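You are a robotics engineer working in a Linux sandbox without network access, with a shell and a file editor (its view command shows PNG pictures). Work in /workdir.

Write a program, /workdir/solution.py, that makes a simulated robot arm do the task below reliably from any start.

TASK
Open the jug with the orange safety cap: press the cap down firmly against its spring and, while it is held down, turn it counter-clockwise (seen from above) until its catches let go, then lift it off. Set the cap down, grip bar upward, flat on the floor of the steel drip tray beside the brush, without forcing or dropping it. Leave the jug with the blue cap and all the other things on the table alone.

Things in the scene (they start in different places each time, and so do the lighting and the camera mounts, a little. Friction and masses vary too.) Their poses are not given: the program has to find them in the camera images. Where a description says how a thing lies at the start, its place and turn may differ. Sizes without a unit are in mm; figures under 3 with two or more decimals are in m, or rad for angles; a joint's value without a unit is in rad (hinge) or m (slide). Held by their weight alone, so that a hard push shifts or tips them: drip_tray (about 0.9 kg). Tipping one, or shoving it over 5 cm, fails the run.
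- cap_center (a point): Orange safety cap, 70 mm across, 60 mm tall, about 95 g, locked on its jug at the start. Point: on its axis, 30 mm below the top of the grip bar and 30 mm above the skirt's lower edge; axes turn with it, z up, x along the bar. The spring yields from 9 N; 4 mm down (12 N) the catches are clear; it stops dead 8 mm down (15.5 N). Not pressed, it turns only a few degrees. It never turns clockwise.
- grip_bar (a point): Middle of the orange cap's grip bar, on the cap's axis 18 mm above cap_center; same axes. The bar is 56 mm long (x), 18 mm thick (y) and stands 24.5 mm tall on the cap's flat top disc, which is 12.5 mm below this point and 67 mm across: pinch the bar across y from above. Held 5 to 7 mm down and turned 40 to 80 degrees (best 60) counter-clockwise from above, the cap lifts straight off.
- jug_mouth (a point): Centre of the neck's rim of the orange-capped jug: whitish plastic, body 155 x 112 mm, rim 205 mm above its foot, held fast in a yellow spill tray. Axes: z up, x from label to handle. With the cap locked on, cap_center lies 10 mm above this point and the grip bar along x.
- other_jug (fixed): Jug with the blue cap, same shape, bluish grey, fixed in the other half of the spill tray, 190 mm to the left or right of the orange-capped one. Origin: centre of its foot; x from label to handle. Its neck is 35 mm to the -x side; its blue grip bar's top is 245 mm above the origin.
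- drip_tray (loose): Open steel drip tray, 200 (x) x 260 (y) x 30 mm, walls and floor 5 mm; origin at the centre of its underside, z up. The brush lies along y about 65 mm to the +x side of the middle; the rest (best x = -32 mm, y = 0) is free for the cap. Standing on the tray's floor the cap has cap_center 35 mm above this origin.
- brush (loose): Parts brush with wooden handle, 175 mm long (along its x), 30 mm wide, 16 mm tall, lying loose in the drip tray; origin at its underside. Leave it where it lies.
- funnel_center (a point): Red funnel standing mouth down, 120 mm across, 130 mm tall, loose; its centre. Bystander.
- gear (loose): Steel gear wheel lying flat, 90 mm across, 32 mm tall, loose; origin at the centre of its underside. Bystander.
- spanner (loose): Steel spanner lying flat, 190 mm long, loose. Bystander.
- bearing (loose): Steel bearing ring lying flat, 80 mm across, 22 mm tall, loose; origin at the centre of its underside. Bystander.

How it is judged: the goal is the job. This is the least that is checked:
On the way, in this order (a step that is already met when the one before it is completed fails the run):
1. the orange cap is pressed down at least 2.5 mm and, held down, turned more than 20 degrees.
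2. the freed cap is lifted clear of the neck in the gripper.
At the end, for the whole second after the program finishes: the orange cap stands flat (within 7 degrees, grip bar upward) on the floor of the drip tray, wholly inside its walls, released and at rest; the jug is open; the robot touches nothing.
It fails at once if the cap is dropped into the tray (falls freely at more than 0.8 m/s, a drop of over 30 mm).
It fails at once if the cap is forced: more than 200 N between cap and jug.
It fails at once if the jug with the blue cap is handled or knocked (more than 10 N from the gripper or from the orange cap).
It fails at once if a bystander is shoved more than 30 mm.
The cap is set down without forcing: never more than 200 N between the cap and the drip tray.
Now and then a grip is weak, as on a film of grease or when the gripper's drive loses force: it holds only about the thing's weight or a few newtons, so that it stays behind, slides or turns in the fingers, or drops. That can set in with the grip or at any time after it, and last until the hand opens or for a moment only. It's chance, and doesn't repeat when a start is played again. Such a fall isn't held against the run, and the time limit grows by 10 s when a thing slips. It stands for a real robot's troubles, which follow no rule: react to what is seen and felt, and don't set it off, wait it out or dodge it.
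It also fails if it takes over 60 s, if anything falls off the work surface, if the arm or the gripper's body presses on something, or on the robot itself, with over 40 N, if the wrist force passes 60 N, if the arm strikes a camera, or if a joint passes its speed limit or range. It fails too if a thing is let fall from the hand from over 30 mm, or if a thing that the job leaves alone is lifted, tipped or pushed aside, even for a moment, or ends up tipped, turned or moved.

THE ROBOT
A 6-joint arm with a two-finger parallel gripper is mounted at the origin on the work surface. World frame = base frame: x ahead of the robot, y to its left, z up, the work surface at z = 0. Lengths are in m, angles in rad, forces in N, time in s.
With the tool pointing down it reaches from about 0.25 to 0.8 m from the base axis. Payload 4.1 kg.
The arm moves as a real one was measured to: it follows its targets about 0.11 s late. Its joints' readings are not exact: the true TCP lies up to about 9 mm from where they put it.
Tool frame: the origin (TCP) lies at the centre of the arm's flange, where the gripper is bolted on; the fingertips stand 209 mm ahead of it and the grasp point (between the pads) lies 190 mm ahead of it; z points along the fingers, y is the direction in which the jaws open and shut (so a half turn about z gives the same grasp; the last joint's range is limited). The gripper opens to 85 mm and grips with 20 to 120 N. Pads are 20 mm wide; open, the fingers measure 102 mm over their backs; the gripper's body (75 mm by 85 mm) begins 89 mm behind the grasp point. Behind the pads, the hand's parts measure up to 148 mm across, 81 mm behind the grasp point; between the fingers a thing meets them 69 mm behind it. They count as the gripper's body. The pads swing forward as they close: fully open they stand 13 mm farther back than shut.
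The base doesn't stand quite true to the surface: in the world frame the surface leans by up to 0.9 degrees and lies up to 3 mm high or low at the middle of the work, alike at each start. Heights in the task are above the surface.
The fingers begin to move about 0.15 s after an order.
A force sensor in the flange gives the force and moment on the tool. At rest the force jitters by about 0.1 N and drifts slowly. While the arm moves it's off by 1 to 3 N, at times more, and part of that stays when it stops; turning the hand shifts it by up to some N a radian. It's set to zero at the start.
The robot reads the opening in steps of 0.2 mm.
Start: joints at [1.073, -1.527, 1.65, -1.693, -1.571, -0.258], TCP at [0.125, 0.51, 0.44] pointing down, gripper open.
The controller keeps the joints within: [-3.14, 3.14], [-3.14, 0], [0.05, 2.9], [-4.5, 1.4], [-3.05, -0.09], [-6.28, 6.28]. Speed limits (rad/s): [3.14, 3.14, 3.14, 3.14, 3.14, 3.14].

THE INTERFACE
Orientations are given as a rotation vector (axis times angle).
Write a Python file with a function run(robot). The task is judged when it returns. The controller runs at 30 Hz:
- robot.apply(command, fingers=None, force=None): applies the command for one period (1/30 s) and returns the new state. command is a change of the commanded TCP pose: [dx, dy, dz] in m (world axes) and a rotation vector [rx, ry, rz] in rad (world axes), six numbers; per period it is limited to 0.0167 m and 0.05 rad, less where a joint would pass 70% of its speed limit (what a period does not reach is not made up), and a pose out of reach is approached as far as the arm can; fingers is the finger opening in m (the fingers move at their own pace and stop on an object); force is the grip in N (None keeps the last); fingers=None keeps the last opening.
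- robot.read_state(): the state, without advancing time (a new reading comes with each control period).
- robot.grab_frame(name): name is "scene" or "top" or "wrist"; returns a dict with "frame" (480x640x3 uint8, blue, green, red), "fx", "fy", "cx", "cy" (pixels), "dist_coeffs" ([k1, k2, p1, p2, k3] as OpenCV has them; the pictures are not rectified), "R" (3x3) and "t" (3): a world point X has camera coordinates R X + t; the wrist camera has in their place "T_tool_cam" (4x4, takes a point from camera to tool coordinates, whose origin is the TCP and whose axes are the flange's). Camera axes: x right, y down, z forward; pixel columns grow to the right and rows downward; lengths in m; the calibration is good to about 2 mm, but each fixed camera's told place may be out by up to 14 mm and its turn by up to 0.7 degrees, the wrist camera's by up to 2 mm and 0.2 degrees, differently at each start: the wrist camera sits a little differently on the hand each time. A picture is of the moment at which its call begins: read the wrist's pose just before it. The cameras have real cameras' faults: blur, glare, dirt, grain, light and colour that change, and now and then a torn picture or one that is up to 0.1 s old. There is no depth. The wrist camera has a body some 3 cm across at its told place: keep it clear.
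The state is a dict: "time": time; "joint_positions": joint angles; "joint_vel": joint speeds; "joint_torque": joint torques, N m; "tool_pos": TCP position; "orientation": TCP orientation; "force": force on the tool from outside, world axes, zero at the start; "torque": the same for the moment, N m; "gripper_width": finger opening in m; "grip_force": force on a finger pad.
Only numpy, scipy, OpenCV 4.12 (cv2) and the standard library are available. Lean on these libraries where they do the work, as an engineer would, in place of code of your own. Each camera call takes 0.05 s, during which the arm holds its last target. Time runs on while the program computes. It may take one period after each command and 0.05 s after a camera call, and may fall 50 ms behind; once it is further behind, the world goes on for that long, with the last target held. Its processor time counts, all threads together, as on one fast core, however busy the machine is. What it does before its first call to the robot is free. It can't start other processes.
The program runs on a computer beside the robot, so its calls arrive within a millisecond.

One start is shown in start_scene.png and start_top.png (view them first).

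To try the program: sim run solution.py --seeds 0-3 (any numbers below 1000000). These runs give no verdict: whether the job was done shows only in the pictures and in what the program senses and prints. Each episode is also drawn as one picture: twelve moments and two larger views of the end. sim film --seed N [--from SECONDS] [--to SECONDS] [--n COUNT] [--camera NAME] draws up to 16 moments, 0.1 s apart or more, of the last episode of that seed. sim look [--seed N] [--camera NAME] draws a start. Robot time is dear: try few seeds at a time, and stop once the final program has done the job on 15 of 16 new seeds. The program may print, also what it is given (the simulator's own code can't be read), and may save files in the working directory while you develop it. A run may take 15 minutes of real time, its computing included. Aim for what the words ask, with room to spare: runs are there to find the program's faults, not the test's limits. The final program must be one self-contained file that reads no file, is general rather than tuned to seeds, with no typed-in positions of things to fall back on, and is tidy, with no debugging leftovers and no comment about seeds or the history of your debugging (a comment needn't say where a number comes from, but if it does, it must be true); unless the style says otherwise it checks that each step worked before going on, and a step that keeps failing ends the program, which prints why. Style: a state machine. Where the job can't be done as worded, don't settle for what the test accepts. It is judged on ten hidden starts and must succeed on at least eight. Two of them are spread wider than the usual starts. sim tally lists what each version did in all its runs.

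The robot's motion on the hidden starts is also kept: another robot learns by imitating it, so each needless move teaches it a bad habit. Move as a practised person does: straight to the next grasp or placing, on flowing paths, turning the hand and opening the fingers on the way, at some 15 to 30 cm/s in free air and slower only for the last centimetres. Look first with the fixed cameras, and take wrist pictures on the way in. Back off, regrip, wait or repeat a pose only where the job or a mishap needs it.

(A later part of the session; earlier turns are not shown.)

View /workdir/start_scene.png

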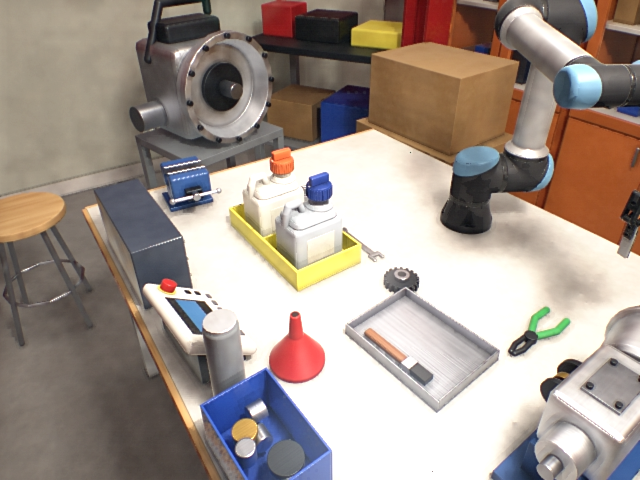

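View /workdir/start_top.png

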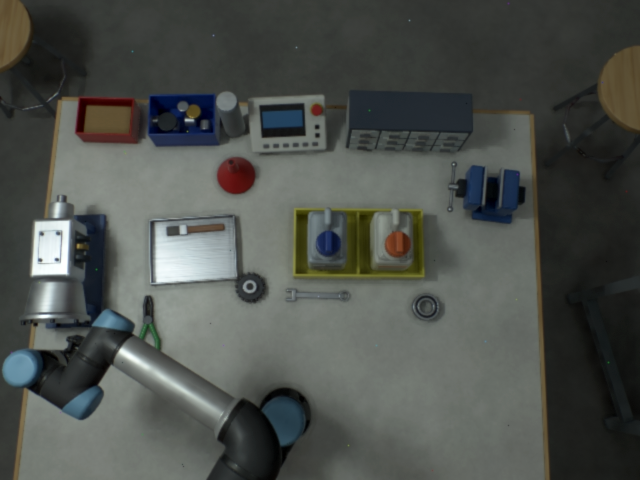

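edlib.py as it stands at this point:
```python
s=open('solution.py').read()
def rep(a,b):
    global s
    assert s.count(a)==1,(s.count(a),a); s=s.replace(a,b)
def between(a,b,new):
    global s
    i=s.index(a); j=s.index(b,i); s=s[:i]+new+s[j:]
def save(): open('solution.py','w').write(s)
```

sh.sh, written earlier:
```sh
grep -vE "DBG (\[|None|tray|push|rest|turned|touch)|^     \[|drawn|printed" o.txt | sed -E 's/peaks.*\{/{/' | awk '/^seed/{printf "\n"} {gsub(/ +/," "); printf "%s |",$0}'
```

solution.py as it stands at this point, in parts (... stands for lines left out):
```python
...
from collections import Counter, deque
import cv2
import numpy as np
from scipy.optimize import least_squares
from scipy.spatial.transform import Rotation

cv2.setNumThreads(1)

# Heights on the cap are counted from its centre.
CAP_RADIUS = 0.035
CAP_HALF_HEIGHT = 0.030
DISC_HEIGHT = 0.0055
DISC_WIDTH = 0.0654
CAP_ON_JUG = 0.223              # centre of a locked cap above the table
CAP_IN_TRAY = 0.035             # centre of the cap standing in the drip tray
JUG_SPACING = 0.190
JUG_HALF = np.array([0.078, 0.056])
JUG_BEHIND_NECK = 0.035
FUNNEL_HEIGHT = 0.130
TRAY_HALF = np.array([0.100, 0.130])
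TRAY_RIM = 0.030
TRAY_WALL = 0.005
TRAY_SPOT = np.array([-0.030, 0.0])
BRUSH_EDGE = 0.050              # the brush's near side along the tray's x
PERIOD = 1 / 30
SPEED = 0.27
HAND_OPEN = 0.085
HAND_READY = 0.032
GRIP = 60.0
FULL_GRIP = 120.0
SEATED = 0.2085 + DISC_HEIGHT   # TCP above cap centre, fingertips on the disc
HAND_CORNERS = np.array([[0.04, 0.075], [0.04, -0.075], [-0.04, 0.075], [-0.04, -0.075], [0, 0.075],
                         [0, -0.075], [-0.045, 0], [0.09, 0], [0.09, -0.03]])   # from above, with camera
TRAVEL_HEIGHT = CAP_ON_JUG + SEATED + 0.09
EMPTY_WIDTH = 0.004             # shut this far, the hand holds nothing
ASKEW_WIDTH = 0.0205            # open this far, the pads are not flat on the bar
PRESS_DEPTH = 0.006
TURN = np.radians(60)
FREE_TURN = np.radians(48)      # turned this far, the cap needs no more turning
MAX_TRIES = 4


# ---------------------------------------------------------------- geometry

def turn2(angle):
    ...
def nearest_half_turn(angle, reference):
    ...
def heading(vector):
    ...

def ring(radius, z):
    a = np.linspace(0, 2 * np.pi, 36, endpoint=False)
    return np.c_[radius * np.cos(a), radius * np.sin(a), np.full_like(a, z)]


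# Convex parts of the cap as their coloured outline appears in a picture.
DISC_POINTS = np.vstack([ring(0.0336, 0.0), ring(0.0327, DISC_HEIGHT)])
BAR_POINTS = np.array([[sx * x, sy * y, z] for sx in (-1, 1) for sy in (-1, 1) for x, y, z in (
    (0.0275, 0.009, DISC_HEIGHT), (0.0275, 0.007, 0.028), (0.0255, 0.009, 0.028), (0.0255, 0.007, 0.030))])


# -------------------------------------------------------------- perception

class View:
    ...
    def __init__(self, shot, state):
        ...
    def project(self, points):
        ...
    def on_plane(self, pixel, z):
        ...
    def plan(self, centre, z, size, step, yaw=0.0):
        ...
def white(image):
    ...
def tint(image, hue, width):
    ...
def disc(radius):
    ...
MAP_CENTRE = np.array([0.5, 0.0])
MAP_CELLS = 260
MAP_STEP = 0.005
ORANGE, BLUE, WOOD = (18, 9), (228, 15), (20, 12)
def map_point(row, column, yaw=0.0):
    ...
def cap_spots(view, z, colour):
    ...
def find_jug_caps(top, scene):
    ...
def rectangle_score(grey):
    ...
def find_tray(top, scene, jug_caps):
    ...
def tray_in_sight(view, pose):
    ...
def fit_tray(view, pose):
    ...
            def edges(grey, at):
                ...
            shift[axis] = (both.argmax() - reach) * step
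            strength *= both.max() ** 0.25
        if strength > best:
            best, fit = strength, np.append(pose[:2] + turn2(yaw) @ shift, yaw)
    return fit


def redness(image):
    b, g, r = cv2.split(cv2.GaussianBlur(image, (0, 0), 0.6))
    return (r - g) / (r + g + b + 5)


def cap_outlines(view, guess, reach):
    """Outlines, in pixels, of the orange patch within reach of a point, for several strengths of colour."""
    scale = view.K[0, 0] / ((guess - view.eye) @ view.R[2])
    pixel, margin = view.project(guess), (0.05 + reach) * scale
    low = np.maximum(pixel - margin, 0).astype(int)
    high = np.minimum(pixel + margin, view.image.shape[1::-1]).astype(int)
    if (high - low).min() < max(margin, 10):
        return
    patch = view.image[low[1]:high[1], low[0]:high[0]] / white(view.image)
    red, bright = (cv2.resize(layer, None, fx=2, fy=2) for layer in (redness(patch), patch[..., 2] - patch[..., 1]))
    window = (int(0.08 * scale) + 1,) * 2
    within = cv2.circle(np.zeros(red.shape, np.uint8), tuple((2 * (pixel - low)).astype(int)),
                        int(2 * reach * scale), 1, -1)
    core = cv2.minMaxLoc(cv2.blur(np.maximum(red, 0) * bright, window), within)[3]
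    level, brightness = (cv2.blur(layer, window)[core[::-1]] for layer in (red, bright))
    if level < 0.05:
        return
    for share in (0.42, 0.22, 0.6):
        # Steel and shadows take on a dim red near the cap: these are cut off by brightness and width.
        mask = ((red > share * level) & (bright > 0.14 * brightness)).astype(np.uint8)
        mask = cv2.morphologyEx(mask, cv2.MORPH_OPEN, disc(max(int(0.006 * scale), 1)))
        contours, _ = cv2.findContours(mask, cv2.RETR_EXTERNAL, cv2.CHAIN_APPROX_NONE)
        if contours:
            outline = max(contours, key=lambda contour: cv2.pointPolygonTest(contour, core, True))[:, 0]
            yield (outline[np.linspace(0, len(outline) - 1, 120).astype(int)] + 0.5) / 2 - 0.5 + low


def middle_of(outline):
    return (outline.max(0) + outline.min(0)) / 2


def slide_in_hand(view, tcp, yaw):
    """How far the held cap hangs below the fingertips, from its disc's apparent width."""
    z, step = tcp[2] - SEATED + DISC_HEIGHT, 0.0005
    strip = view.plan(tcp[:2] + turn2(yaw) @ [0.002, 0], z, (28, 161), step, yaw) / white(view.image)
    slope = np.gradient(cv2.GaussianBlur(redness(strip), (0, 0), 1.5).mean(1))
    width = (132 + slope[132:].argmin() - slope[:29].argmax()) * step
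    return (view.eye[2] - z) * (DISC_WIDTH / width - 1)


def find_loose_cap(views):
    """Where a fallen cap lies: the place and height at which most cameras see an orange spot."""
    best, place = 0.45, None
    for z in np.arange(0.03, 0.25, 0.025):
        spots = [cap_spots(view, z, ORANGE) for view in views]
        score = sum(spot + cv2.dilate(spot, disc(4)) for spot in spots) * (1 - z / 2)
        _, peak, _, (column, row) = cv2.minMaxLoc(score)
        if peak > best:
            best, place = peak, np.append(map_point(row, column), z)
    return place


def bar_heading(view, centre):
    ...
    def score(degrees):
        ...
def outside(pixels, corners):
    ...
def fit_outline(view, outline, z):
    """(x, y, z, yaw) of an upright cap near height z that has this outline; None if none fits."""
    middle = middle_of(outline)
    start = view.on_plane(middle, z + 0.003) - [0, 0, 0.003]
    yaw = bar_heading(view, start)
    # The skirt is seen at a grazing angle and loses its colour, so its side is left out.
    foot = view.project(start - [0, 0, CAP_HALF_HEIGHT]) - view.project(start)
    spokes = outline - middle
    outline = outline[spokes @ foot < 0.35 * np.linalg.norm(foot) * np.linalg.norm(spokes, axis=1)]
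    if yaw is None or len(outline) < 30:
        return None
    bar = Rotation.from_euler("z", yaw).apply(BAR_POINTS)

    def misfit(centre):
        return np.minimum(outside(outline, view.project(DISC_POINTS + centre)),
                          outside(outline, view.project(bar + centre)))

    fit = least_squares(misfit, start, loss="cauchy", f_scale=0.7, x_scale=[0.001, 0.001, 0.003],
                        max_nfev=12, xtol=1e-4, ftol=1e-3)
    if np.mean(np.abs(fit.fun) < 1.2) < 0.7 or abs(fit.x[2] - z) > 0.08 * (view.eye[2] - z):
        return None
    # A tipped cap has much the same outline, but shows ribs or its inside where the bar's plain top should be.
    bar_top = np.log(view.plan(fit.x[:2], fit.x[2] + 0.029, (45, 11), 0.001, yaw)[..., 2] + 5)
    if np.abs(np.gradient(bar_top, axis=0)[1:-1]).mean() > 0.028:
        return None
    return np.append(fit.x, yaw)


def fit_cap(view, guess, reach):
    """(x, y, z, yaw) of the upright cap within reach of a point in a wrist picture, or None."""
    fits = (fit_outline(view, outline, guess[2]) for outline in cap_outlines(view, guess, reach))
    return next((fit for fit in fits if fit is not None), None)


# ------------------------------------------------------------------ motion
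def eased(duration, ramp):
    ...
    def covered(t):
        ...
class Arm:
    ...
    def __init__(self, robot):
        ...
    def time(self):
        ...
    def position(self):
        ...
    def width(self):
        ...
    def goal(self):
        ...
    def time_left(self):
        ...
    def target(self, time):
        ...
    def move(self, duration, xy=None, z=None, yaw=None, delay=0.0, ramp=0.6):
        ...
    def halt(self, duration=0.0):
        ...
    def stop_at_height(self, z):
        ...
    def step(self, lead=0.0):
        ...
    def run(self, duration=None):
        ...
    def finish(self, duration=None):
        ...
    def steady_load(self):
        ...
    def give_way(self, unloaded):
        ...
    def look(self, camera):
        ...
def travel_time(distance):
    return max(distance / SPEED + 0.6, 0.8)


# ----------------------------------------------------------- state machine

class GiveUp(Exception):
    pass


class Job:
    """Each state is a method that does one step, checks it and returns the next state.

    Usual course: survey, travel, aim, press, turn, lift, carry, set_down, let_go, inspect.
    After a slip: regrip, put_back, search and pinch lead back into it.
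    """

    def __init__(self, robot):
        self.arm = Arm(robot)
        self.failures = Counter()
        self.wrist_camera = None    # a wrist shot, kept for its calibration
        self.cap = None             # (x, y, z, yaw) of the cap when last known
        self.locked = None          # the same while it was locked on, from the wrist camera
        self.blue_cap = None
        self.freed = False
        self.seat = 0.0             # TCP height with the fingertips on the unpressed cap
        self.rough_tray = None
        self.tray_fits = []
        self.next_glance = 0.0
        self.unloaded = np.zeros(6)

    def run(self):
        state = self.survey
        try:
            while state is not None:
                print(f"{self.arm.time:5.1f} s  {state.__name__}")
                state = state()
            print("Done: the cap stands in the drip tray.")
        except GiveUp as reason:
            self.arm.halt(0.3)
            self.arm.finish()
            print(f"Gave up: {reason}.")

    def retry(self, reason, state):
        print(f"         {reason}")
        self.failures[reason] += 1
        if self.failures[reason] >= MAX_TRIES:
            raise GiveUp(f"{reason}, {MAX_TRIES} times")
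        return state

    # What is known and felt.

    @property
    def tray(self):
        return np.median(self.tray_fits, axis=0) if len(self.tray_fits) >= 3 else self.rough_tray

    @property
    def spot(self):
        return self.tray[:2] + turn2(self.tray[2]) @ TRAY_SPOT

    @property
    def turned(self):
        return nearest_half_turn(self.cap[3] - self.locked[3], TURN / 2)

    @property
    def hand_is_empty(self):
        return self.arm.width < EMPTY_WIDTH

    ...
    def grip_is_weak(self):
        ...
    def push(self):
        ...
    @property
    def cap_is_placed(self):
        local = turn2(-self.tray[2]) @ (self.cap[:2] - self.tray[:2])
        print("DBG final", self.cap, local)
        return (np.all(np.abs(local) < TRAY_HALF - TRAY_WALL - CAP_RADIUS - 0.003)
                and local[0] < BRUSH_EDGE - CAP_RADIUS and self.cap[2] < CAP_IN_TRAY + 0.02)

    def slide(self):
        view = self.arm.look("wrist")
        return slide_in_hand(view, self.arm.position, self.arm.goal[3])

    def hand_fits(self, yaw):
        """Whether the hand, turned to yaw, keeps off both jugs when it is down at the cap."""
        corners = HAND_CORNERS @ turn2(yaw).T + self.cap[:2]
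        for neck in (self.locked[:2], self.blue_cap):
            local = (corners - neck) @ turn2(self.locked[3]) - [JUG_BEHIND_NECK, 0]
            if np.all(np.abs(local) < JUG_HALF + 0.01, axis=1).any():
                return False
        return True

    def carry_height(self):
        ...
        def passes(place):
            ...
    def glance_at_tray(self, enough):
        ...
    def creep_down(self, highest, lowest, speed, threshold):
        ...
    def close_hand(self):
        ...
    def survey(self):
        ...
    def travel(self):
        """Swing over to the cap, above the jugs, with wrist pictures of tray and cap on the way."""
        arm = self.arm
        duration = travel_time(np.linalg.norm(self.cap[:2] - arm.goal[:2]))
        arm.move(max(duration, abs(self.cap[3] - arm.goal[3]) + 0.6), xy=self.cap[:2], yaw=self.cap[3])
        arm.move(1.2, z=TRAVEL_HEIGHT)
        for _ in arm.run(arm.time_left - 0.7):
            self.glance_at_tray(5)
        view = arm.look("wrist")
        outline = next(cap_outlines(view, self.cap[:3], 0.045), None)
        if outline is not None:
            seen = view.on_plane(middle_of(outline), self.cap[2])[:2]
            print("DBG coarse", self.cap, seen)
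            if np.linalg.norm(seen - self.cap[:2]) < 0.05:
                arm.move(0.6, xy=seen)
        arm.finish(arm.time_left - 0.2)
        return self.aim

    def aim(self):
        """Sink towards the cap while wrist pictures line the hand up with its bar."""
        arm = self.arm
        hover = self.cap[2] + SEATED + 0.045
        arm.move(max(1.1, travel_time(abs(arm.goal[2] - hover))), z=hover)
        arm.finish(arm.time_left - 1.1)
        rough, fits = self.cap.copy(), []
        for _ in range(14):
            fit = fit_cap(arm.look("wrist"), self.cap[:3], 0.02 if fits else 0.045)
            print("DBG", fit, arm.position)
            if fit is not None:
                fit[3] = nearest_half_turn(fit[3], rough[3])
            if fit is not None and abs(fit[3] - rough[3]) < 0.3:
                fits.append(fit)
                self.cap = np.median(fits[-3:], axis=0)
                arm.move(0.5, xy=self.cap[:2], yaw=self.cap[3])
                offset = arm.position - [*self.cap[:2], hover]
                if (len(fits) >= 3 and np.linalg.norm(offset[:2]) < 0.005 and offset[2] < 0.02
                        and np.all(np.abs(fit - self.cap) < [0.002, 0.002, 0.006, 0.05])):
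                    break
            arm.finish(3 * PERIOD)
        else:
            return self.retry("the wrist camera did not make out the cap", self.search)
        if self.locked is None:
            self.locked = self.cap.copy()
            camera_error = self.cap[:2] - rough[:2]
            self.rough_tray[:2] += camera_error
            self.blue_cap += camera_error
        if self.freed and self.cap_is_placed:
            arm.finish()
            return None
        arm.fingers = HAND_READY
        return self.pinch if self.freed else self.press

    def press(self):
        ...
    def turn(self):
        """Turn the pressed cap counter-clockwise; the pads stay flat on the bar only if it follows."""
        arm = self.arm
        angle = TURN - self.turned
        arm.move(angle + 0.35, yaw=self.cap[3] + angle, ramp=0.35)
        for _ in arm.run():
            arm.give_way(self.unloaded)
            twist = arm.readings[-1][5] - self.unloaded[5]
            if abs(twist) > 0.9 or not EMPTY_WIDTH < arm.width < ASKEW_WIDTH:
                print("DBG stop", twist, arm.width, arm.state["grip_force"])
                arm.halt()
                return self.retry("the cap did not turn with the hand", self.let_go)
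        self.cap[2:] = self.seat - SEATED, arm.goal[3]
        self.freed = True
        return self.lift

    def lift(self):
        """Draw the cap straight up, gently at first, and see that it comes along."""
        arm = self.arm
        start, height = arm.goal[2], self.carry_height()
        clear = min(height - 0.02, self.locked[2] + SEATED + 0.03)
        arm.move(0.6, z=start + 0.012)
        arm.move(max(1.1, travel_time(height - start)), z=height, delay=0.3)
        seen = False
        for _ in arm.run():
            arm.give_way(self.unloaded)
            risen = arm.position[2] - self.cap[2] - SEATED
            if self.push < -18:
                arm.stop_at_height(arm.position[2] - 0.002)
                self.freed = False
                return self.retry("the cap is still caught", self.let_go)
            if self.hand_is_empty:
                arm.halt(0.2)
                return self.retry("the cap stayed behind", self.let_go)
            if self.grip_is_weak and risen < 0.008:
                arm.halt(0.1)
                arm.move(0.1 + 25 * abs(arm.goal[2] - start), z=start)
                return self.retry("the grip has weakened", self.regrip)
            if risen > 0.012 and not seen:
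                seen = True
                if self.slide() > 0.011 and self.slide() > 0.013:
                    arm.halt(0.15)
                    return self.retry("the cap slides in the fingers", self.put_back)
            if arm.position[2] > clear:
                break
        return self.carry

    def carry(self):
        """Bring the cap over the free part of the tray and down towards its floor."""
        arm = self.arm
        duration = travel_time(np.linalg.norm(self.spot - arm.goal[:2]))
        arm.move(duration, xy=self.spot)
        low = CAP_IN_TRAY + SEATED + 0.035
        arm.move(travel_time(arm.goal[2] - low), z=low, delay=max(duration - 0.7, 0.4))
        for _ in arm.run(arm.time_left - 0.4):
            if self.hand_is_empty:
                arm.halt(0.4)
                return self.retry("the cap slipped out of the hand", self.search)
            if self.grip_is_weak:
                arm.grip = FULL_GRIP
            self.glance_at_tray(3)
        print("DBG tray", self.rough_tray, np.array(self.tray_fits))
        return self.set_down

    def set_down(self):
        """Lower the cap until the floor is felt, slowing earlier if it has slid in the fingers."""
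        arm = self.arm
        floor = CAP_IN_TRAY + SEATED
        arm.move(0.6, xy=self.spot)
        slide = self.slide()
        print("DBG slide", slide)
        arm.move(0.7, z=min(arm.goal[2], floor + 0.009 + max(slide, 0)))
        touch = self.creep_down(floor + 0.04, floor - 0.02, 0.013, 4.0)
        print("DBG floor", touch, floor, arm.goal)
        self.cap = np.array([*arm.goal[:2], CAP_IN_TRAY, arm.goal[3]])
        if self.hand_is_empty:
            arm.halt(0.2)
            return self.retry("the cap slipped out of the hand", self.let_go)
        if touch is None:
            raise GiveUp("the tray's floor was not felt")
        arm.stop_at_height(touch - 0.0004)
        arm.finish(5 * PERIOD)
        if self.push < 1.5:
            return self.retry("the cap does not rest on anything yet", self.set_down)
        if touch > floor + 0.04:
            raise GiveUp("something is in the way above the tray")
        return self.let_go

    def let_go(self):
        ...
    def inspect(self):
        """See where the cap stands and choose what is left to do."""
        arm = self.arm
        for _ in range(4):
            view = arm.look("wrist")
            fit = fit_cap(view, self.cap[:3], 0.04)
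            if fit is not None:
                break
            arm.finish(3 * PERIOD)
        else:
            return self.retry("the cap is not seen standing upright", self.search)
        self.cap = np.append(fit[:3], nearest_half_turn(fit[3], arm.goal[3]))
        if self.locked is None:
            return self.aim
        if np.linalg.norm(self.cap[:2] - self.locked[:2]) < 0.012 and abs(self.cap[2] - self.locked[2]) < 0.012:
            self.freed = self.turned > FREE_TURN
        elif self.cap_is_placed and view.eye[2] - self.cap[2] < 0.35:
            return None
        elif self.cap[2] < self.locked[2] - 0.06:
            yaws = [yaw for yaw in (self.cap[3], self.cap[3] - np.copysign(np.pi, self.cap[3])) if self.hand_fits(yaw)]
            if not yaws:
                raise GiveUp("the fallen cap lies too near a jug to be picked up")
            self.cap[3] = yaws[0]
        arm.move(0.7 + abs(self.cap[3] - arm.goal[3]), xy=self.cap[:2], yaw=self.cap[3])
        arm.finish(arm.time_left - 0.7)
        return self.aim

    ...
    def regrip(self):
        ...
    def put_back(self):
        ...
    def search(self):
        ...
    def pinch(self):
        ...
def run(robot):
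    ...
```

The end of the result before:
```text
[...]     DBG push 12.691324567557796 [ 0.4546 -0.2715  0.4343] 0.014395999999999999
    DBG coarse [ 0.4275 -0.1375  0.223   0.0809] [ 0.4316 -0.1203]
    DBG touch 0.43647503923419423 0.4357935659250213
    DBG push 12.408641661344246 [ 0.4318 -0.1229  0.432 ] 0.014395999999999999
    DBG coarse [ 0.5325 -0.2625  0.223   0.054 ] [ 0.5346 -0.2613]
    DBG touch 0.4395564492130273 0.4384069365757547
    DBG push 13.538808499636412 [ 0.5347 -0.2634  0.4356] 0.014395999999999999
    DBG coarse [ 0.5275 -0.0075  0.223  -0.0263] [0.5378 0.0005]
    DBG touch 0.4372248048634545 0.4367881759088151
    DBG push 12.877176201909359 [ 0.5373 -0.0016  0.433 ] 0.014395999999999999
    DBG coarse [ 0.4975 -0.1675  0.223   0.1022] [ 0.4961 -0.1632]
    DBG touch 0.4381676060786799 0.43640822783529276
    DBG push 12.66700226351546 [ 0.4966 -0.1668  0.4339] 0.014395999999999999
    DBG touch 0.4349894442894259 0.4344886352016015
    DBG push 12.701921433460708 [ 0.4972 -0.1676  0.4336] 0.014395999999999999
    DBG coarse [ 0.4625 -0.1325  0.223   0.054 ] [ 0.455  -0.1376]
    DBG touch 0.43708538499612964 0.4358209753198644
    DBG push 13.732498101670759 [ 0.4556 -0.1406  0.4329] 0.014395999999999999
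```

```bash
cd /workdir; cat > m7.py <<'E'
import pickle,sys,cv2,numpy as np
from solution import *
rows=[]
for f in ['216851615','216939363']:
    d=pickle.load(open(f'data/r_{f}.pkl','rb')); P=[p for p in d['pics'] if p[0]=='wrist']
    H=[p for p in P if p[2]['gripper_width']<.02]; O=[p for p in P if p[2]['gripper_width']>.08 and p[2]['time']>10]
    r=[]
    for p in H[:2]+O[:1]+O[3:4]:
        v=View(p[1],p[2]); st=p[2]; yaw=heading(Rotation.from_rotvec(st['orientation']).apply([1,0,0]))
        c=p[1]['frame'][170:330,260:420].astype(float); c=cv2.resize(np.clip(c*240/np.percentile(c,99),0,255).astype(np.uint8),(480,480),interpolation=cv2.INTER_CUBIC)
        if st['gripper_width']<.02: print(st['time'],slide_in_hand(v,st['tool_pos'],yaw))
        else:
            for o,col in zip(cap_outlines(v,np.r_[st['tool_pos'][:2],.223],.04),[(0,255,0),(255,0,0),(255,255,255)]):
                print('   ',fit_outline(v,o,.223))
                for q in o: cv2.circle(c,tuple(((q-[260,170]+.5)*3).astype(int)),1,col,-1)
        r.append(c)
    rows.append(np.hstack(r))
cv2.imwrite('m.png',np.vstack(rows))
E
python3 m7.py
```

View /workdir/m.png

```text
7.7667 0.015266616104882407
7.85 0.01526761554214175
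    [ 0.43187777 -0.12422866  0.22346146  1.12884003]
    None
    [ 0.43133984 -0.12615083  0.21726198  1.12727252]
    [ 0.43210331 -0.12369011  0.22455207  1.12309563]
    None
    None
7.7417 0.01696555368352389
7.825 0.018691943552797234
    None
    None
    None
    None
    None
    None
```

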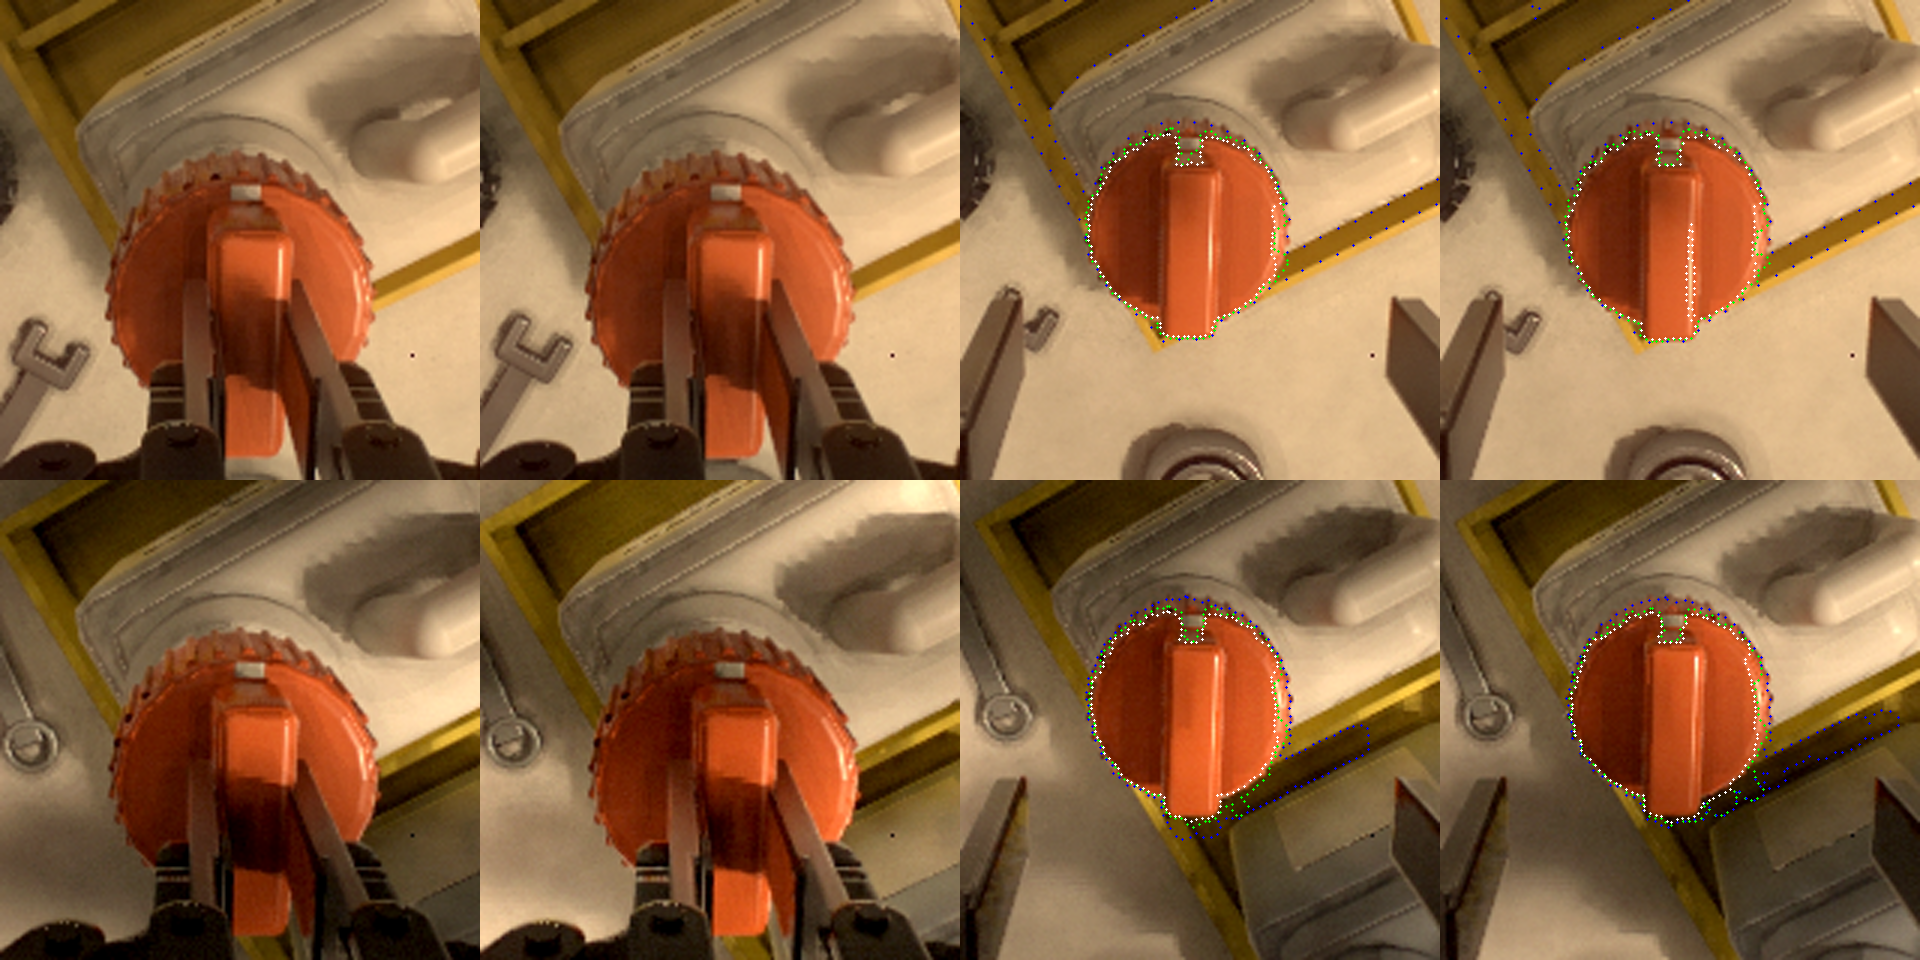

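```bash
cd /workdir; cat > t11.py <<'E'
import pickle,glob,time,sys
import solution as S
from solution import *
def slide(ref,view,pixel):
    u,v=np.round(pixel).astype(int)
    a,b=(np.gradient(np.log(cv2.GaussianBlur(im[v-30:v+31,u-16:u+17].astype(np.float32),(0,0),.7).sum(2)+15),axis=0) for im in (ref,view))
    m=cv2.matchTemplate(np.abs(b),np.abs(a[16:-16,4:-4]),cv2.TM_CCOEFF_NORMED)
    _,q,_,(c,r)=cv2.minMaxLoc(m); return r-16,c-4,round(q,2)
for f in sorted(glob.glob('data/r_*'))+sorted(glob.glob('data/e2_*')):
    d=pickle.load(open(f,'rb')); H=[p for p in d['pics'] if p[0]=='wrist' and .008<p[2]['gripper_width']<.02][:3]
    if len(H)<2: continue
    st=H[0][2]; v=View(H[0][1],st); px=v.project(st['tool_pos']+Rotation.from_rotvec(st['orientation']).apply([.028,0,.196]))
    print(f[7:-4],px.round(),[slide(v.image,p[1]['frame'],px) for p in H[1:]])
E
python3 t11.py
cat > t12.py <<'E'
import pickle,glob,time,sys,re
src=open('solution.py').read()
import numpy as np
DATA=[]
for f in sorted(glob.glob('data/r_*')):
    d=pickle.load(open(f,'rb')); z=[s['tool_pos'] for s,c,_ in d['log'] if s['gripper_width']<.019 and s['tool_pos'][2]>.42][12]
    truth=z-[0,0,.214-.005]; held=False; P=[]
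    for p in d['pics'][:30]:
        st=p[2]; held|=st['gripper_width']<.02
        if p[0]!='wrist' or st['gripper_width']<.08: continue
        if np.linalg.norm(st['tool_pos'][:2]-truth[:2])<.012 and st['tool_pos'][2]>.47: P.append((p,truth,0))
        elif held and st['tool_pos'][2]<.34 and f[7:-4] not in('216640180','216602117','216645806'): P.append((p,np.r_[st['tool_pos'][:2],.035],1))
    DATA+= [(f,)+x for x in P[:11]]
print(len(DATA))
for k,sh in [(0,'.42,'),(.4,'.42,'),(.4,'.3,'),(.4,'.2,'),(.7,'.4,'),(.7,'.3,'),(.7,'.2,'),(.7,'.1,')]:
    s=src.replace("return (r - g) / (r","return (r - g - %f*np.maximum(g-b,0)) / (r"%k).replace("(0.42, 0.22, 0.6)","(%s)"%sh)
    G={}; exec(s,G); E=[[],[]]; miss=[]
    for f,p,t,kind in DATA:
        x=G['fit_cap'](G['View'](p[1],p[2]),t,.03)
        if x is None: miss.append(f[11:-4])
        else: E[kind].append((x[2]-t[2])*1e3)
    print(k,sh,'miss',len(miss),len(set(miss)),['%.1f+-%.1f max %.1f'%(np.median(e),np.std(e),np.abs(e-np.median(e)).max()) for e in E],sorted(set(miss)))
E
python3 t12.py
```

```text
215822300 [342. 240.] [(0, 0, 0.91)]
215822437 [342. 240.] [(0, 0, 0.85), (0, 0, 0.78)]
215825213 [342. 240.] [(0, 0, 0.65), (0, 0, 0.55)]
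215825595 [342. 240.] [(0, 0, 0.71)]
215975209 [342. 240.] [(0, 0, 0.96), (0, 0, 0.81)]
216003915 [342. 240.] [(0, 0, 0.96), (0, 0, 0.9)]
216116088 [342. 240.] [(0, 0, 0.75)]
216116703 [342. 240.] [(0, 0, 0.68), (0, 0, 0.68)]
216116762 [342. 240.] [(0, 0, 0.85)]
216122317 [342. 240.] [(0, 1, 0.75), (0, 1, 0.71)]
216156199 [342. 240.] [(0, 0, 0.77)]
216156555 [342. 240.] [(0, 0, 0.78), (0, 0, 0.73)]
216164329 [342. 240.] [(0, 0, 0.51)]
216194219 [342. 240.] [(0, 0, 0.73), (0, 0, 0.66)]
216198632 [342. 240.] [(0, 0, 0.5), (0, 0, 0.47)]
216202171 [342. 240.] [(0, 0, 0.85), (0, 0, 0.77)]
216229422 [342. 240.] [(0, 0, 0.78), (0, 0, 0.71)]
216333532 [342. 240.] [(0, 0, 0.88), (-1, -1, 0.82)]
216577646 [342. 240.] [(0, 1, 0.47), (12, 3, 0.39)]
216640180 [342. 240.] [(0, 0, 0.95)]
216785212 [342. 240.] [(0, 0, 0.83)]
216786181 [342. 240.] [(0, 0, 0.61)]
216788791 [342. 240.] [(0, 0, 0.85)]
216789330 [342. 240.] [(0, 0, 0.83)]
216817819 [342. 240.] [(0, 0, 0.84)]
216821034 [342. 240.] [(0, 0, 0.57)]
216823564 [342. 240.] [(0, 0, 0.8), (0, 0, 0.77)]
216851490 [342. 240.] [(0, 0, 0.54), (0, 0, 0.39)]
216851615 [342. 240.] [(0, 0, 0.95), (-1, -1, 0.76)]
216854775 [342. 240.] [(0, 0, 0.94)]
216869569 [342. 240.] [(0, 0, 0.75)]
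216939363 [342. 240.] [(0, 0, 0.97)]
_1799215445713901043 [342. 240.] [(-2, 0, 0.4), (-2, 0, 0.38)]
_1799215446885449898 [342. 240.] [(0, 1, 0.48), (11, -1, 0.3)]
220
0 .42, miss 23 5 ['-0.7+-1.9 max 5.0', '0.4+-3.1 max 7.8'] ['02171', '14130', '21034', '33532', '39363']
0.4 .42, miss 19 4 ['-0.9+-1.9 max 5.1', '1.2+-3.0 max 7.6'] ['14130', '21034', '33532', '39363']
0.4 .3, miss 11 3 ['2.4+-1.7 max 4.4', '4.3+-3.3 max 8.5'] ['02171', '14130', '39363']
0.4 .2, miss 12 3 ['5.3+-1.8 max 5.0', '6.1+-2.8 max 10.8'] ['02171', '14130', '39363']
0.7 .4, miss 18 4 ['-0.2+-2.1 max 5.9', '2.4+-3.1 max 8.2'] ['14130', '21034', '33532', '39363']
0.7 .3, miss 11 3 ['2.4+-1.8 max 5.2', '4.5+-3.1 max 8.0'] ['02171', '14130', '39363']
0.7 .2, miss 10 2 ['5.3+-1.9 max 5.3', '6.4+-2.9 max 9.8'] ['14130', '39363']
0.7 .1, miss 18 7 ['7.2+-2.4 max 7.9', '7.7+-3.0 max 10.6'] ['02117', '02171', '14130', '17819', '21034', '39363', '51490']
```

```bash
cd /workdir; cat > t13.py <<'E'
exec(open('t12.py').read().split('for k,sh')[0])
import cv2
s=src.replace("return (r - g) / (r","return (r - g - .6*np.maximum(g-b,0)) / (r").replace("(0.42, 0.22, 0.6)","(.3,)")
s=s.replace("    if np.mean(np.abs(fit.fun) < 1.2)","    L.append(('inl',np.mean(np.abs(fit.fun) < 1.2),fit.x[2]-z))\n    if np.mean(np.abs(fit.fun) < 1.2)").replace("    if np.abs(np.gradient(bar_top","    L.append(('top',np.abs(np.gradient(bar_top, axis=0)[1:-1]).mean()))\n    if np.abs(np.gradient(bar_top")
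G={'L':[]}; exec(s,G); r=[]
for f,p,t,kind in DATA:
    G['L'].clear(); v=G['View'](p[1],p[2]); x=G['fit_cap'](v,t,.03)
    if x is None:
        print(f,p[2]['time'],G['L'])
        c=p[1]['frame'][170:300,275:405].astype(float); c=cv2.resize(np.clip(c*240/np.percentile(c,99),0,255).astype(np.uint8),(390,390),interpolation=cv2.INTER_CUBIC)
        for o in G['cap_outlines'](v,t,.03):
            for q in o: cv2.circle(c,tuple(((q-[275,170]+.5)*3).astype(int)),1,(0,255,0),-1)
        r.append(c)
r+=[r[0]*0]*12
cv2.imwrite('m.png',np.vstack([np.hstack(r[i:i+4]) for i in (0,4,8)]))
E
python3 t13.py
```

View /workdir/m.png

```text
220
data/r_216014130.pkl 2.925 [('inl', np.float64(0.6301369863013698), np.float64(0.006723692070504966))]
data/r_216014130.pkl 3.175 []
data/r_216014130.pkl 3.425 [('inl', np.float64(0.16455696202531644), np.float64(-0.012225152997557331))]
data/r_216014130.pkl 6.7417 [('inl', np.float64(0.6190476190476191), np.float64(0.0071551007273769895))]
data/r_216014130.pkl 6.825 [('inl', np.float64(0.6626506024096386), np.float64(0.004539130209969322))]
data/r_216014130.pkl 7.075 [('inl', np.float64(0.6428571428571429), np.float64(0.005231529380814365))]
data/r_216014130.pkl 7.325 [('inl', np.float64(0.5833333333333334), np.float64(0.007656489941960581))]
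data/r_216014130.pkl 7.575 [('inl', np.float64(0.575), np.float64(0.004943606216451263))]
data/r_216014130.pkl 7.825 [('inl', np.float64(0.675), np.float64(0.003285238907321908))]
data/r_216202171.pkl 13.6833 [('inl', np.float64(0.6623376623376623), np.float64(0.009936361721988252))]
data/r_216939363.pkl 11.9583 [('inl', np.float64(0.8985507246376812), np.float64(-2.0971858611856797e-05)), ('top', np.float32(0.029950615))]
```

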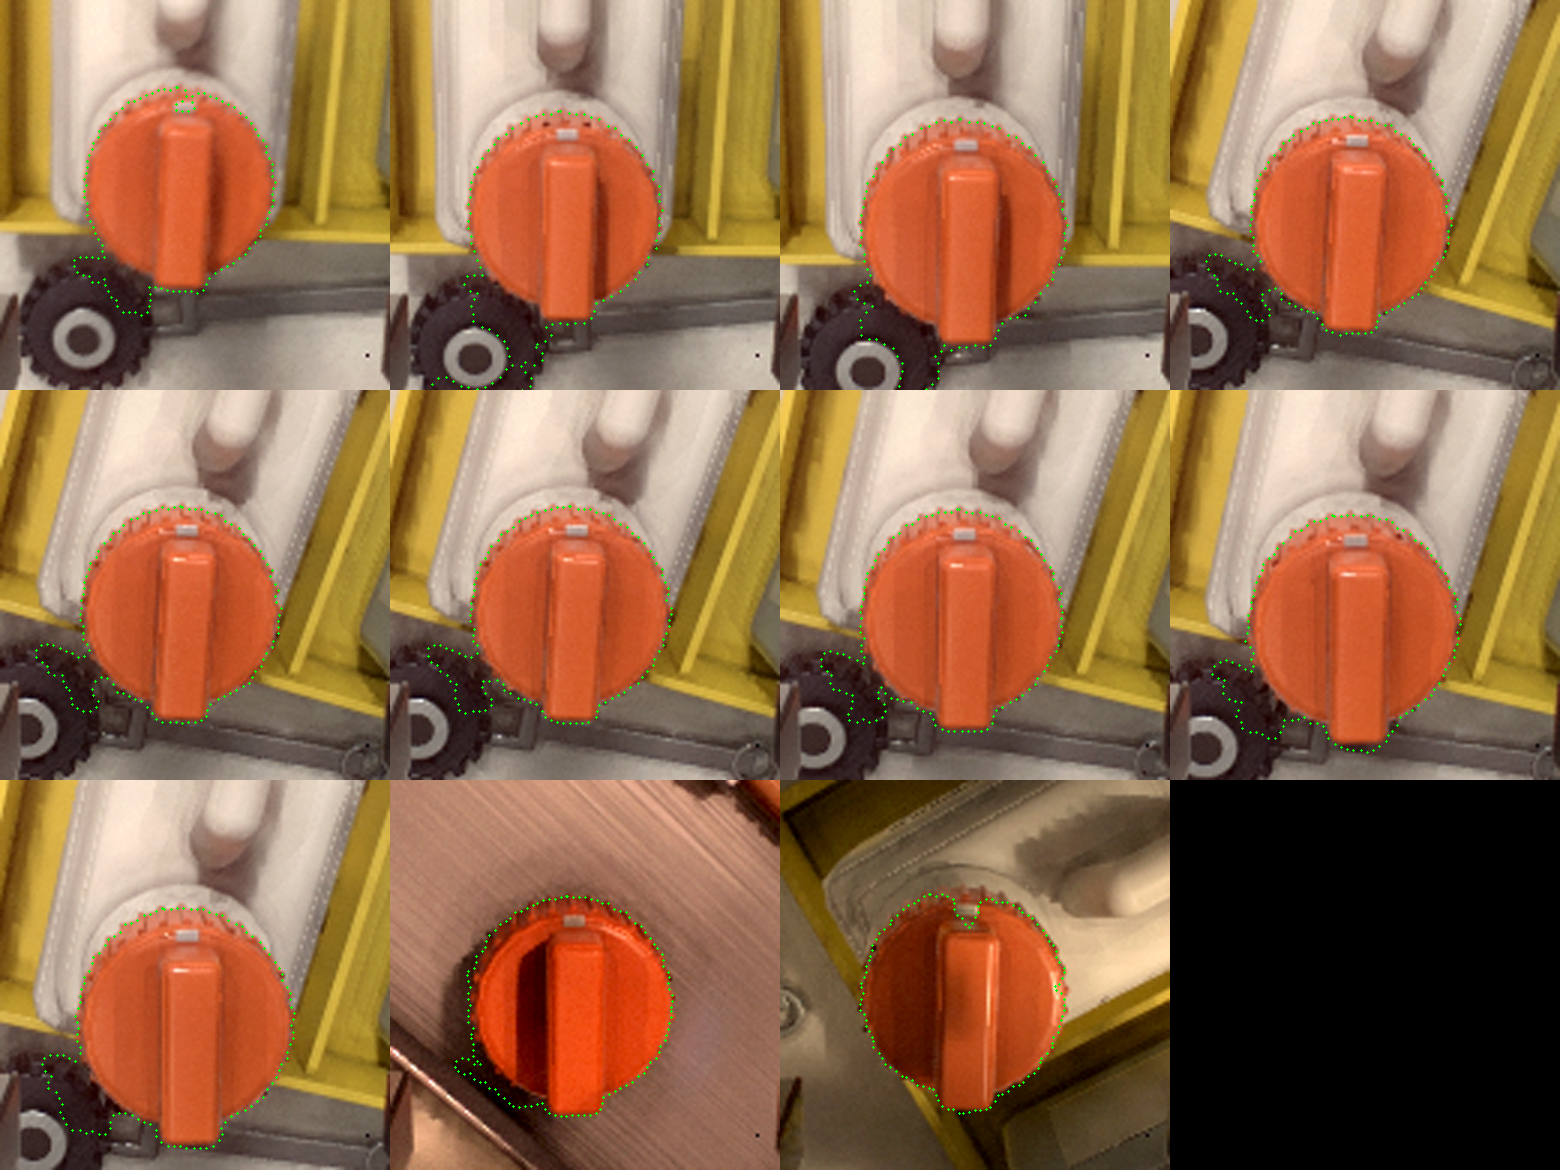

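```bash
cd /workdir; cat > ed7.py <<'E'
from edlib import *
between("def redness","def cap_outlines","")
between("    patch = view.image[low[1]","        contours, _ =",'''    patch = view.image[low[1]:high[1], low[0]:high[0]] / white(view.image)
    b, g, r = cv2.split(cv2.resize(cv2.GaussianBlur(patch, (0, 0), 0.6), None, fx=2, fy=2))
    # Orange against grey, yellow and purple alike; a white highlight leaves this measure as it is.
    orange, light = r - g - 0.6 * np.abs(g - b), r + g + b
    window = (int(0.08 * scale) + 1,) * 2
    within = cv2.circle(np.zeros(r.shape, np.uint8), tuple((2 * (pixel - low)).astype(int)),
                        int(2 * reach * scale), 1, -1)
    core = cv2.minMaxLoc(cv2.blur(orange, window), within)[3]
    # Dividing by the light evens out shadows; the added floor keeps dark things with a red cast out.
    orange /= light + 0.5 * cv2.blur(light, window)[core[::-1]] + 3
    level = cv2.blur(orange, window)[core[::-1]]
    if level < 0.02:
        return
    for share in (0.33, 0.18, 0.5):
        mask = (orange > share * level).astype(np.uint8)
        mask = cv2.morphologyEx(mask, cv2.MORPH_OPEN, disc(max(int(0.006 * scale), 1)))
''')
between("def slide_in_hand","def find_loose_cap",'''def slide_in_hand(before, after, pixel):
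    """How far the held cap has slid down between two wrist pictures, from the shift of its bar's end."""
    u, v = np.round(pixel).astype(int)

    def edges(image):
        patch = cv2.GaussianBlur(image[v - 24:v + 18, u - 14:u + 15].astype(np.float32), (0, 0), 0.7)
        return np.abs(np.gradient(np.log(patch.sum(2) + 15), axis=0))

    match = cv2.matchTemplate(edges(after), edges(before)[10:-3, 2:-2], cv2.TM_CCOEFF_NORMED)
    return min(abs(cv2.minMaxLoc(match)[3][1] - 10) * SLIDE_PER_PIXEL, 0.025)


''')
rep("DISC_WIDTH = 0.0654\n","")
rep("PRESS_DEPTH =","BAR_END = np.array([0.028, 0.0, 0.196])   # the held bar's end near the camera, in tool axes\nSLIDE_PER_PIXEL = 0.003\nPRESS_DEPTH =")
between("    # A tipped cap has much","def fit_cap",'''    return np.append(fit.x, yaw)


def shows_bar(view, cap):
    """A tipped cap has much the same outline, but ribs or its inside where the bar's plain top should be."""
    top = np.log(view.plan(cap[:2], cap[2] + 0.029, (45, 11), 0.001, cap[3])[..., 2] + 5)
    return np.abs(np.gradient(top, axis=0)[1:-1]).mean() < 0.028


''')
between("    def slide(self)","    def hand_fits",'''    def slide(self):
        """How far the cap has slid in the fingers since it was taken."""
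        view = self.arm.look("wrist")
        hand = Rotation.from_rotvec(self.arm.state["orientation"])
        pixel = view.project(self.arm.position + hand.apply(BAR_END))
        return slide_in_hand(self.held_picture, view.image, pixel)

''')
rep("        self.freed = False\n        self.seat","        self.freed = False\n        self.fallen = False\n        self.held_picture = None\n        self.seat")
rep('''            fit = fit_cap(arm.look("wrist"), self.cap[:3], 0.02 if fits else 0.045)
''','''            view = arm.look("wrist")
            fit = fit_cap(view, self.cap[:3], 0.02 if fits else 0.045)
''')
rep("            if fit is not None and abs(fit[3] - rough[3]) < 0.3:","            if fit is not None and abs(fit[3] - rough[3]) < 0.3 and (not self.fallen or shows_bar(view, fit)):")
rep('"the wrist camera did not make out the cap"','"the cap is not seen standing upright"')
rep("self.cap_is_placed and view.eye[2] - self.cap[2] < 0.35","self.cap_is_placed and not self.fallen")
rep('''            view = arm.look("wrist")
            fit = fit_cap(view, self.cap[:3], 0.04)''','''            fit = fit_cap(arm.look("wrist"), self.cap[:3], 0.04)''')
rep('''        start, height = arm.goal[2], self.carry_height()
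''','''        self.fallen = False
        self.held_picture = arm.look("wrist").image
        start, height = arm.goal[2], self.carry_height()
''')
rep("self.slide() > 0.011 and self.slide() > 0.013","self.slide() > 0.008 and self.slide() > 0.011")
rep("floor + 0.009 + max(slide, 0)","floor + 0.010 + slide")
rep('''            arm.halt(0.4)
''','''            arm.halt(0.4)
                self.fallen = True
''')
rep('''            arm.halt(0.2)
            return self.retry("the cap slipped''','''            arm.halt(0.2)
            self.fallen = True
            return self.retry("the cap slipped''')
rep("            self.freed = self.turned > FREE_TURN\n","            self.freed, self.fallen = self.turned > FREE_TURN, False\n")
save()
E
python3 ed7.py 2>&1 | tail -3 | cut -c1-300; cat > t14.py <<'E'
exec(open('t12.py').read().split('for k,sh')[0])
for k,fl,sh in [(.6,.5,'.33,'),(.6,.5,'.25,'),(.6,.5,'.18,'),(.6,1,'.33,'),(.6,1,'.25,'),(.3,.5,'.33,'),(.6,.25,'.33,'),(.6,.5,'.33,.18,.5')]:
    s=src.replace("0.6 * np.abs(g - b)","%f * np.abs(g - b)"%k).replace("light + 0.5 *","light + %f *"%fl).replace("(0.33, 0.18, 0.5)","(%s)"%sh)
    G={}; exec(s,G); E=[[],[]]; miss=[]
    for f,p,t,kind in DATA:
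        x=G['fit_cap'](G['View'](p[1],p[2]),t,.03)
        if x is None: miss.append(f[11:-4])
        else: E[kind].append((x[2]-t[2])*1e3)
    print(k,fl,sh,'miss',len(miss),len(set(miss)),['%.1f+-%.1f max %.1f'%(np.median(e),np.std(e),np.abs(e-np.median(e)).max()) for e in E],sorted(set(miss)))
E
python3 t14.py
```

```text
220
0.6 0.5 .33, miss 6 1 ['2.6+-1.8 max 5.3', '3.9+-3.2 max 10.3'] ['14130']
0.6 0.5 .25, miss 13 3 ['4.5+-1.9 max 6.0', '5.7+-2.6 max 6.5'] ['02171', '14130', '75649']
0.6 0.5 .18, miss 14 3 ['6.8+-2.1 max 7.0', '7.5+-2.7 max 8.7'] ['02171', '14130', '75649']
0.6 1 .33, miss 0 0 ['2.8+-1.8 max 5.3', '3.8+-2.8 max 8.3'] []
0.6 1 .25, miss 9 2 ['4.9+-1.9 max 6.4', '5.8+-3.1 max 12.5'] ['02171', '14130']
0.3 0.5 .33, miss 2 1 ['2.7+-1.8 max 5.4', '3.4+-3.2 max 8.4'] ['14130']
0.6 0.25 .33, miss 10 2 ['2.6+-1.8 max 5.0', '4.2+-3.8 max 15.1'] ['02171', '14130']
0.6 0.5 .33,.18,.5 miss 0 0 ['2.6+-1.8 max 5.2', '3.9+-3.2 max 10.3'] []
```

```bash
cd /workdir; cat > ed8.py <<'E'
from edlib import *
rep("0.6 * np.abs(g - b)","0.5 * np.abs(g - b)")
rep("light + 0.5 * cv2","light + cv2")
rep("(0.33, 0.18, 0.5)","(0.34, 0.2, 0.5)")
rep("ring(0.0336, 0.0), ring(0.0327,","ring(0.0340, 0.0), ring(0.0331,")
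between("FREE_TURN =","MAX_TRIES","")
between("    @property\n    def turned","    @property\n    def hand_is_empty","")
rep("        angle = TURN - self.turned\n","""        turned = nearest_half_turn(self.cap[3] - self.locked[3], TURN / 2)
        angle = max(TURN - turned, 0.1)
""")
rep("arm.move(angle + 0.35,","arm.move(max(angle, 0.3) + 0.35,")
between("        if self.locked is None:\n            return self.aim","            yaws =",'''        if self.freed and not self.fallen and self.cap_is_placed:
            return None
        if self.freed and self.cap[2] < self.locked[2] - 0.06:
''')
rep("        if self.freed and self.cap_is_placed:\n            arm.finish()","        if self.freed and self.cap_is_placed:\n            arm.finish()")
save()
E
python3 ed8.py 2>&1 | tail -3 | cut -c1-300; cat > t14.py <<'E'
exec(open('t12.py').read().split('for k,sh')[0])
G={}; exec(src,G); E=[[],[]]; miss=[]
for f,p,t,kind in DATA:
    x=G['fit_cap'](G['View'](p[1],p[2]),t,.03)
    if x is None: miss.append(f[11:-4])
    else: E[kind].append((x[2]-t[2])*1e3)
print('miss',miss,['%.1f+-%.1f max %.1f'%(np.median(e),np.std(e),np.abs(e-np.median(e)).max()) for e in E])
E
python3 t14.py;  rm -f dev.py; python3 -c "import solution" && cat solution.py dbg.py > dev.py && sim run dev.py --seeds 34,38,39,40,41,42,43,44 > o.txt; bash sh.sh
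```

```text
220
miss [] ['-0.5+-1.8 max 5.2', '0.3+-2.9 max 8.0']

seed 34: ran (15.09 s, 0.11 s of it while the program computed) | {'wrist_N': 13.43, 'joint_speed': 0.32} | 0.0 s survey | 0.3 s travel | DBG coarse [ 0.4275 -0.1375 0.223 0.0809] [ 0.4318 -0.1208] | 3.3 s aim | 4.1 s press | 5.7 s turn | 7.1 s lift | 8.0 s carry | 10.7 s set_down | DBG slide 0.0 | DBG floor 0.2488828901476291 0.249 [0.4049 0.3433 0.229 1.1412] | 12.4 s let_go | 13.6 s inspect | DBG final [0.4048 0.3435 0.0351 1.1274] [-0.0301 0.0001] | Done: the cap stands in the drip tray. | /workdir/data/r_217209745.pkl |
seed 38: ran (15.32 s, 0.1 s of it while the program computed) | {'wrist_N': 15.34, 'joint_speed': 0.32} | 0.0 s survey | 0.2 s travel | DBG coarse [ 0.4625 -0.1325 0.223 0.054 ] [ 0.4554 -0.138 ] | 3.4 s aim | 4.2 s press | 5.7 s turn | 7.1 s lift | 8.1 s carry | 10.9 s set_down | DBG slide 0.0 | DBG floor 0.2484398262039945 0.249 [0.381 0.378 0.229 1.1075] | 12.7 s let_go | 13.8 s inspect | DBG final [0.3818 0.3772 0.0324 1.104 ] [-0.0291 -0.0007] | Done: the cap stands in the drip tray. | /workdir/data/r_217208472.pkl |
seed 39: ran (15.37 s, 0.12 s of it while the program computed) | {'wrist_N': 14.31, 'joint_speed': 0.32} | 0.0 s survey | 0.3 s travel | DBG coarse [ 0.6175 -0.0925 0.223 -0.0768] [ 0.6208 -0.0837] | 3.6 s aim | 4.4 s press | 5.9 s turn | 7.3 s lift | 8.3 s carry | 11.1 s set_down | DBG slide 0.0 | DBG floor 0.2501267776894157 0.249 [0.5124 0.4194 0.229 0.9586] | 12.7 s let_go | 13.9 s inspect | DBG final [0.5132 0.4185 0.034 0.9618] [-0.0293 -0.001 ] | Done: the cap stands in the drip tray. | /workdir/data/r_217212548.pkl |
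seed 40: ran (16.18 s, 0.07 s of it while the program computed) | {'wrist_N': 14.42, 'joint_speed': 0.32} | 0.0 s survey | 0.2 s travel | DBG coarse [ 0.5275 -0.2475 0.223 -0.187 ] [ 0.5599 -0.2276] | 3.8 s aim | 4.6 s press | 6.0 s turn | 7.4 s lift | 8.3 s carry | 11.7 s set_down | DBG slide 0.0 | DBG floor 0.24762550814133164 0.249 [0.3359 0.3807 0.229 0.8298] | 13.5 s let_go | 14.7 s inspect | DBG final [0.3358 0.3832 0.0343 0.8286] [-0.03 0.0024] | Done: the cap stands in the drip tray. | /workdir/data/r_217212254.pkl |
seed 41: ran (15.69 s, 0.11 s of it while the program computed) | {'wrist_N': 13.39, 'joint_speed': 0.32} | 0.0 s survey | 0.3 s travel | DBG coarse [ 0.4875 -0.2075 0.223 0.187 ] [ 0.5041 -0.2155] | 3.6 s aim | 4.5 s press | 6.1 s turn | 7.5 s lift | 8.4 s carry | 11.4 s set_down | DBG slide 0.0 | DBG floor 0.25025626552143365 0.249 [0.497 0.33 0.229 1.1886] | 13.0 s let_go | 14.2 s inspect | DBG final [0.4975 0.3305 0.0398 1.2076] [-0.0294 0.0005] | Done: the cap stands in the drip tray. | /workdir/data/r_217243164.pkl |
seed 42: ran (19.78 s, 0.12 s of it while the program computed) | {'wrist_N': 12.93, 'joint_speed': 0.32} | 0.0 s survey | 0.3 s travel | DBG coarse [ 0.5375 -0.2125 0.223 0.0526] [ 0.5417 -0.1978] | 3.8 s aim | 4.6 s press | 6.2 s turn | DBG stop -0.18189192085893463 0.020768 13.851830967905698 | the cap did not turn with the hand | 6.7 s let_go | 7.8 s inspect | 8.0 s aim | 8.6 s press | 10.3 s turn | 11.5 s lift | 12.4 s carry | 15.5 s set_down | DBG slide 0.0 | DBG floor 0.24966937523847935 0.249 [0.461 0.3531 0.229 1.1482] | 17.1 s let_go | 18.3 s inspect | DBG final [0.4607 0.3532 0.037 1.148 ] [-0.0303 0.0001] | Done: the cap stands in the drip tray. | /workdir/data/r_217258512.pkl |
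seed 43: ran (14.96 s, 0.11 s of it while the program computed) | {'wrist_N': 13.41, 'joint_speed': 0.32} | 0.0 s survey | 0.3 s travel | DBG coarse [ 0.5125 -0.1175 0.223 0.1608] [ 0.5204 -0.1174] | 3.4 s aim | 4.2 s press | 5.7 s turn | 7.1 s lift | 8.1 s carry | 10.6 s set_down | DBG slide 0.0 | DBG floor 0.24924667753555188 0.249 [0.4069 0.2966 0.229 1.1799] | 12.3 s let_go | 13.5 s inspect | DBG final [0.4076 0.2984 0.0378 1.1959] [-0.0291 0.0017] | Done: the cap stands in the drip tray. | /workdir/data/r_217245466.pkl |
seed 44: ran (14.83 s, 0.15 s of it while the program computed) | {'wrist_N': 14.46, 'joint_speed': 0.32} | 0.0 s survey | 0.3 s travel | DBG coarse [ 0.4775 -0.0275 0.223 0.2129] [ 0.4691 -0.0234] | 3.1 s aim | 3.9 s press | 5.6 s turn | 7.0 s lift | 8.0 s carry | 10.4 s set_down | DBG slide 0.0 | DBG floor 0.24810186941251133 0.249 [0.3647 0.3636 0.229 1.2667] | 12.2 s let_go | 13.3 s inspect | DBG final [0.364 0.3647 0.0371 1.2789] [-0.0307 0.0011] | Done: the cap stands in the drip tray. | /workdir/data/r_217245491.pkl |8 run |
```

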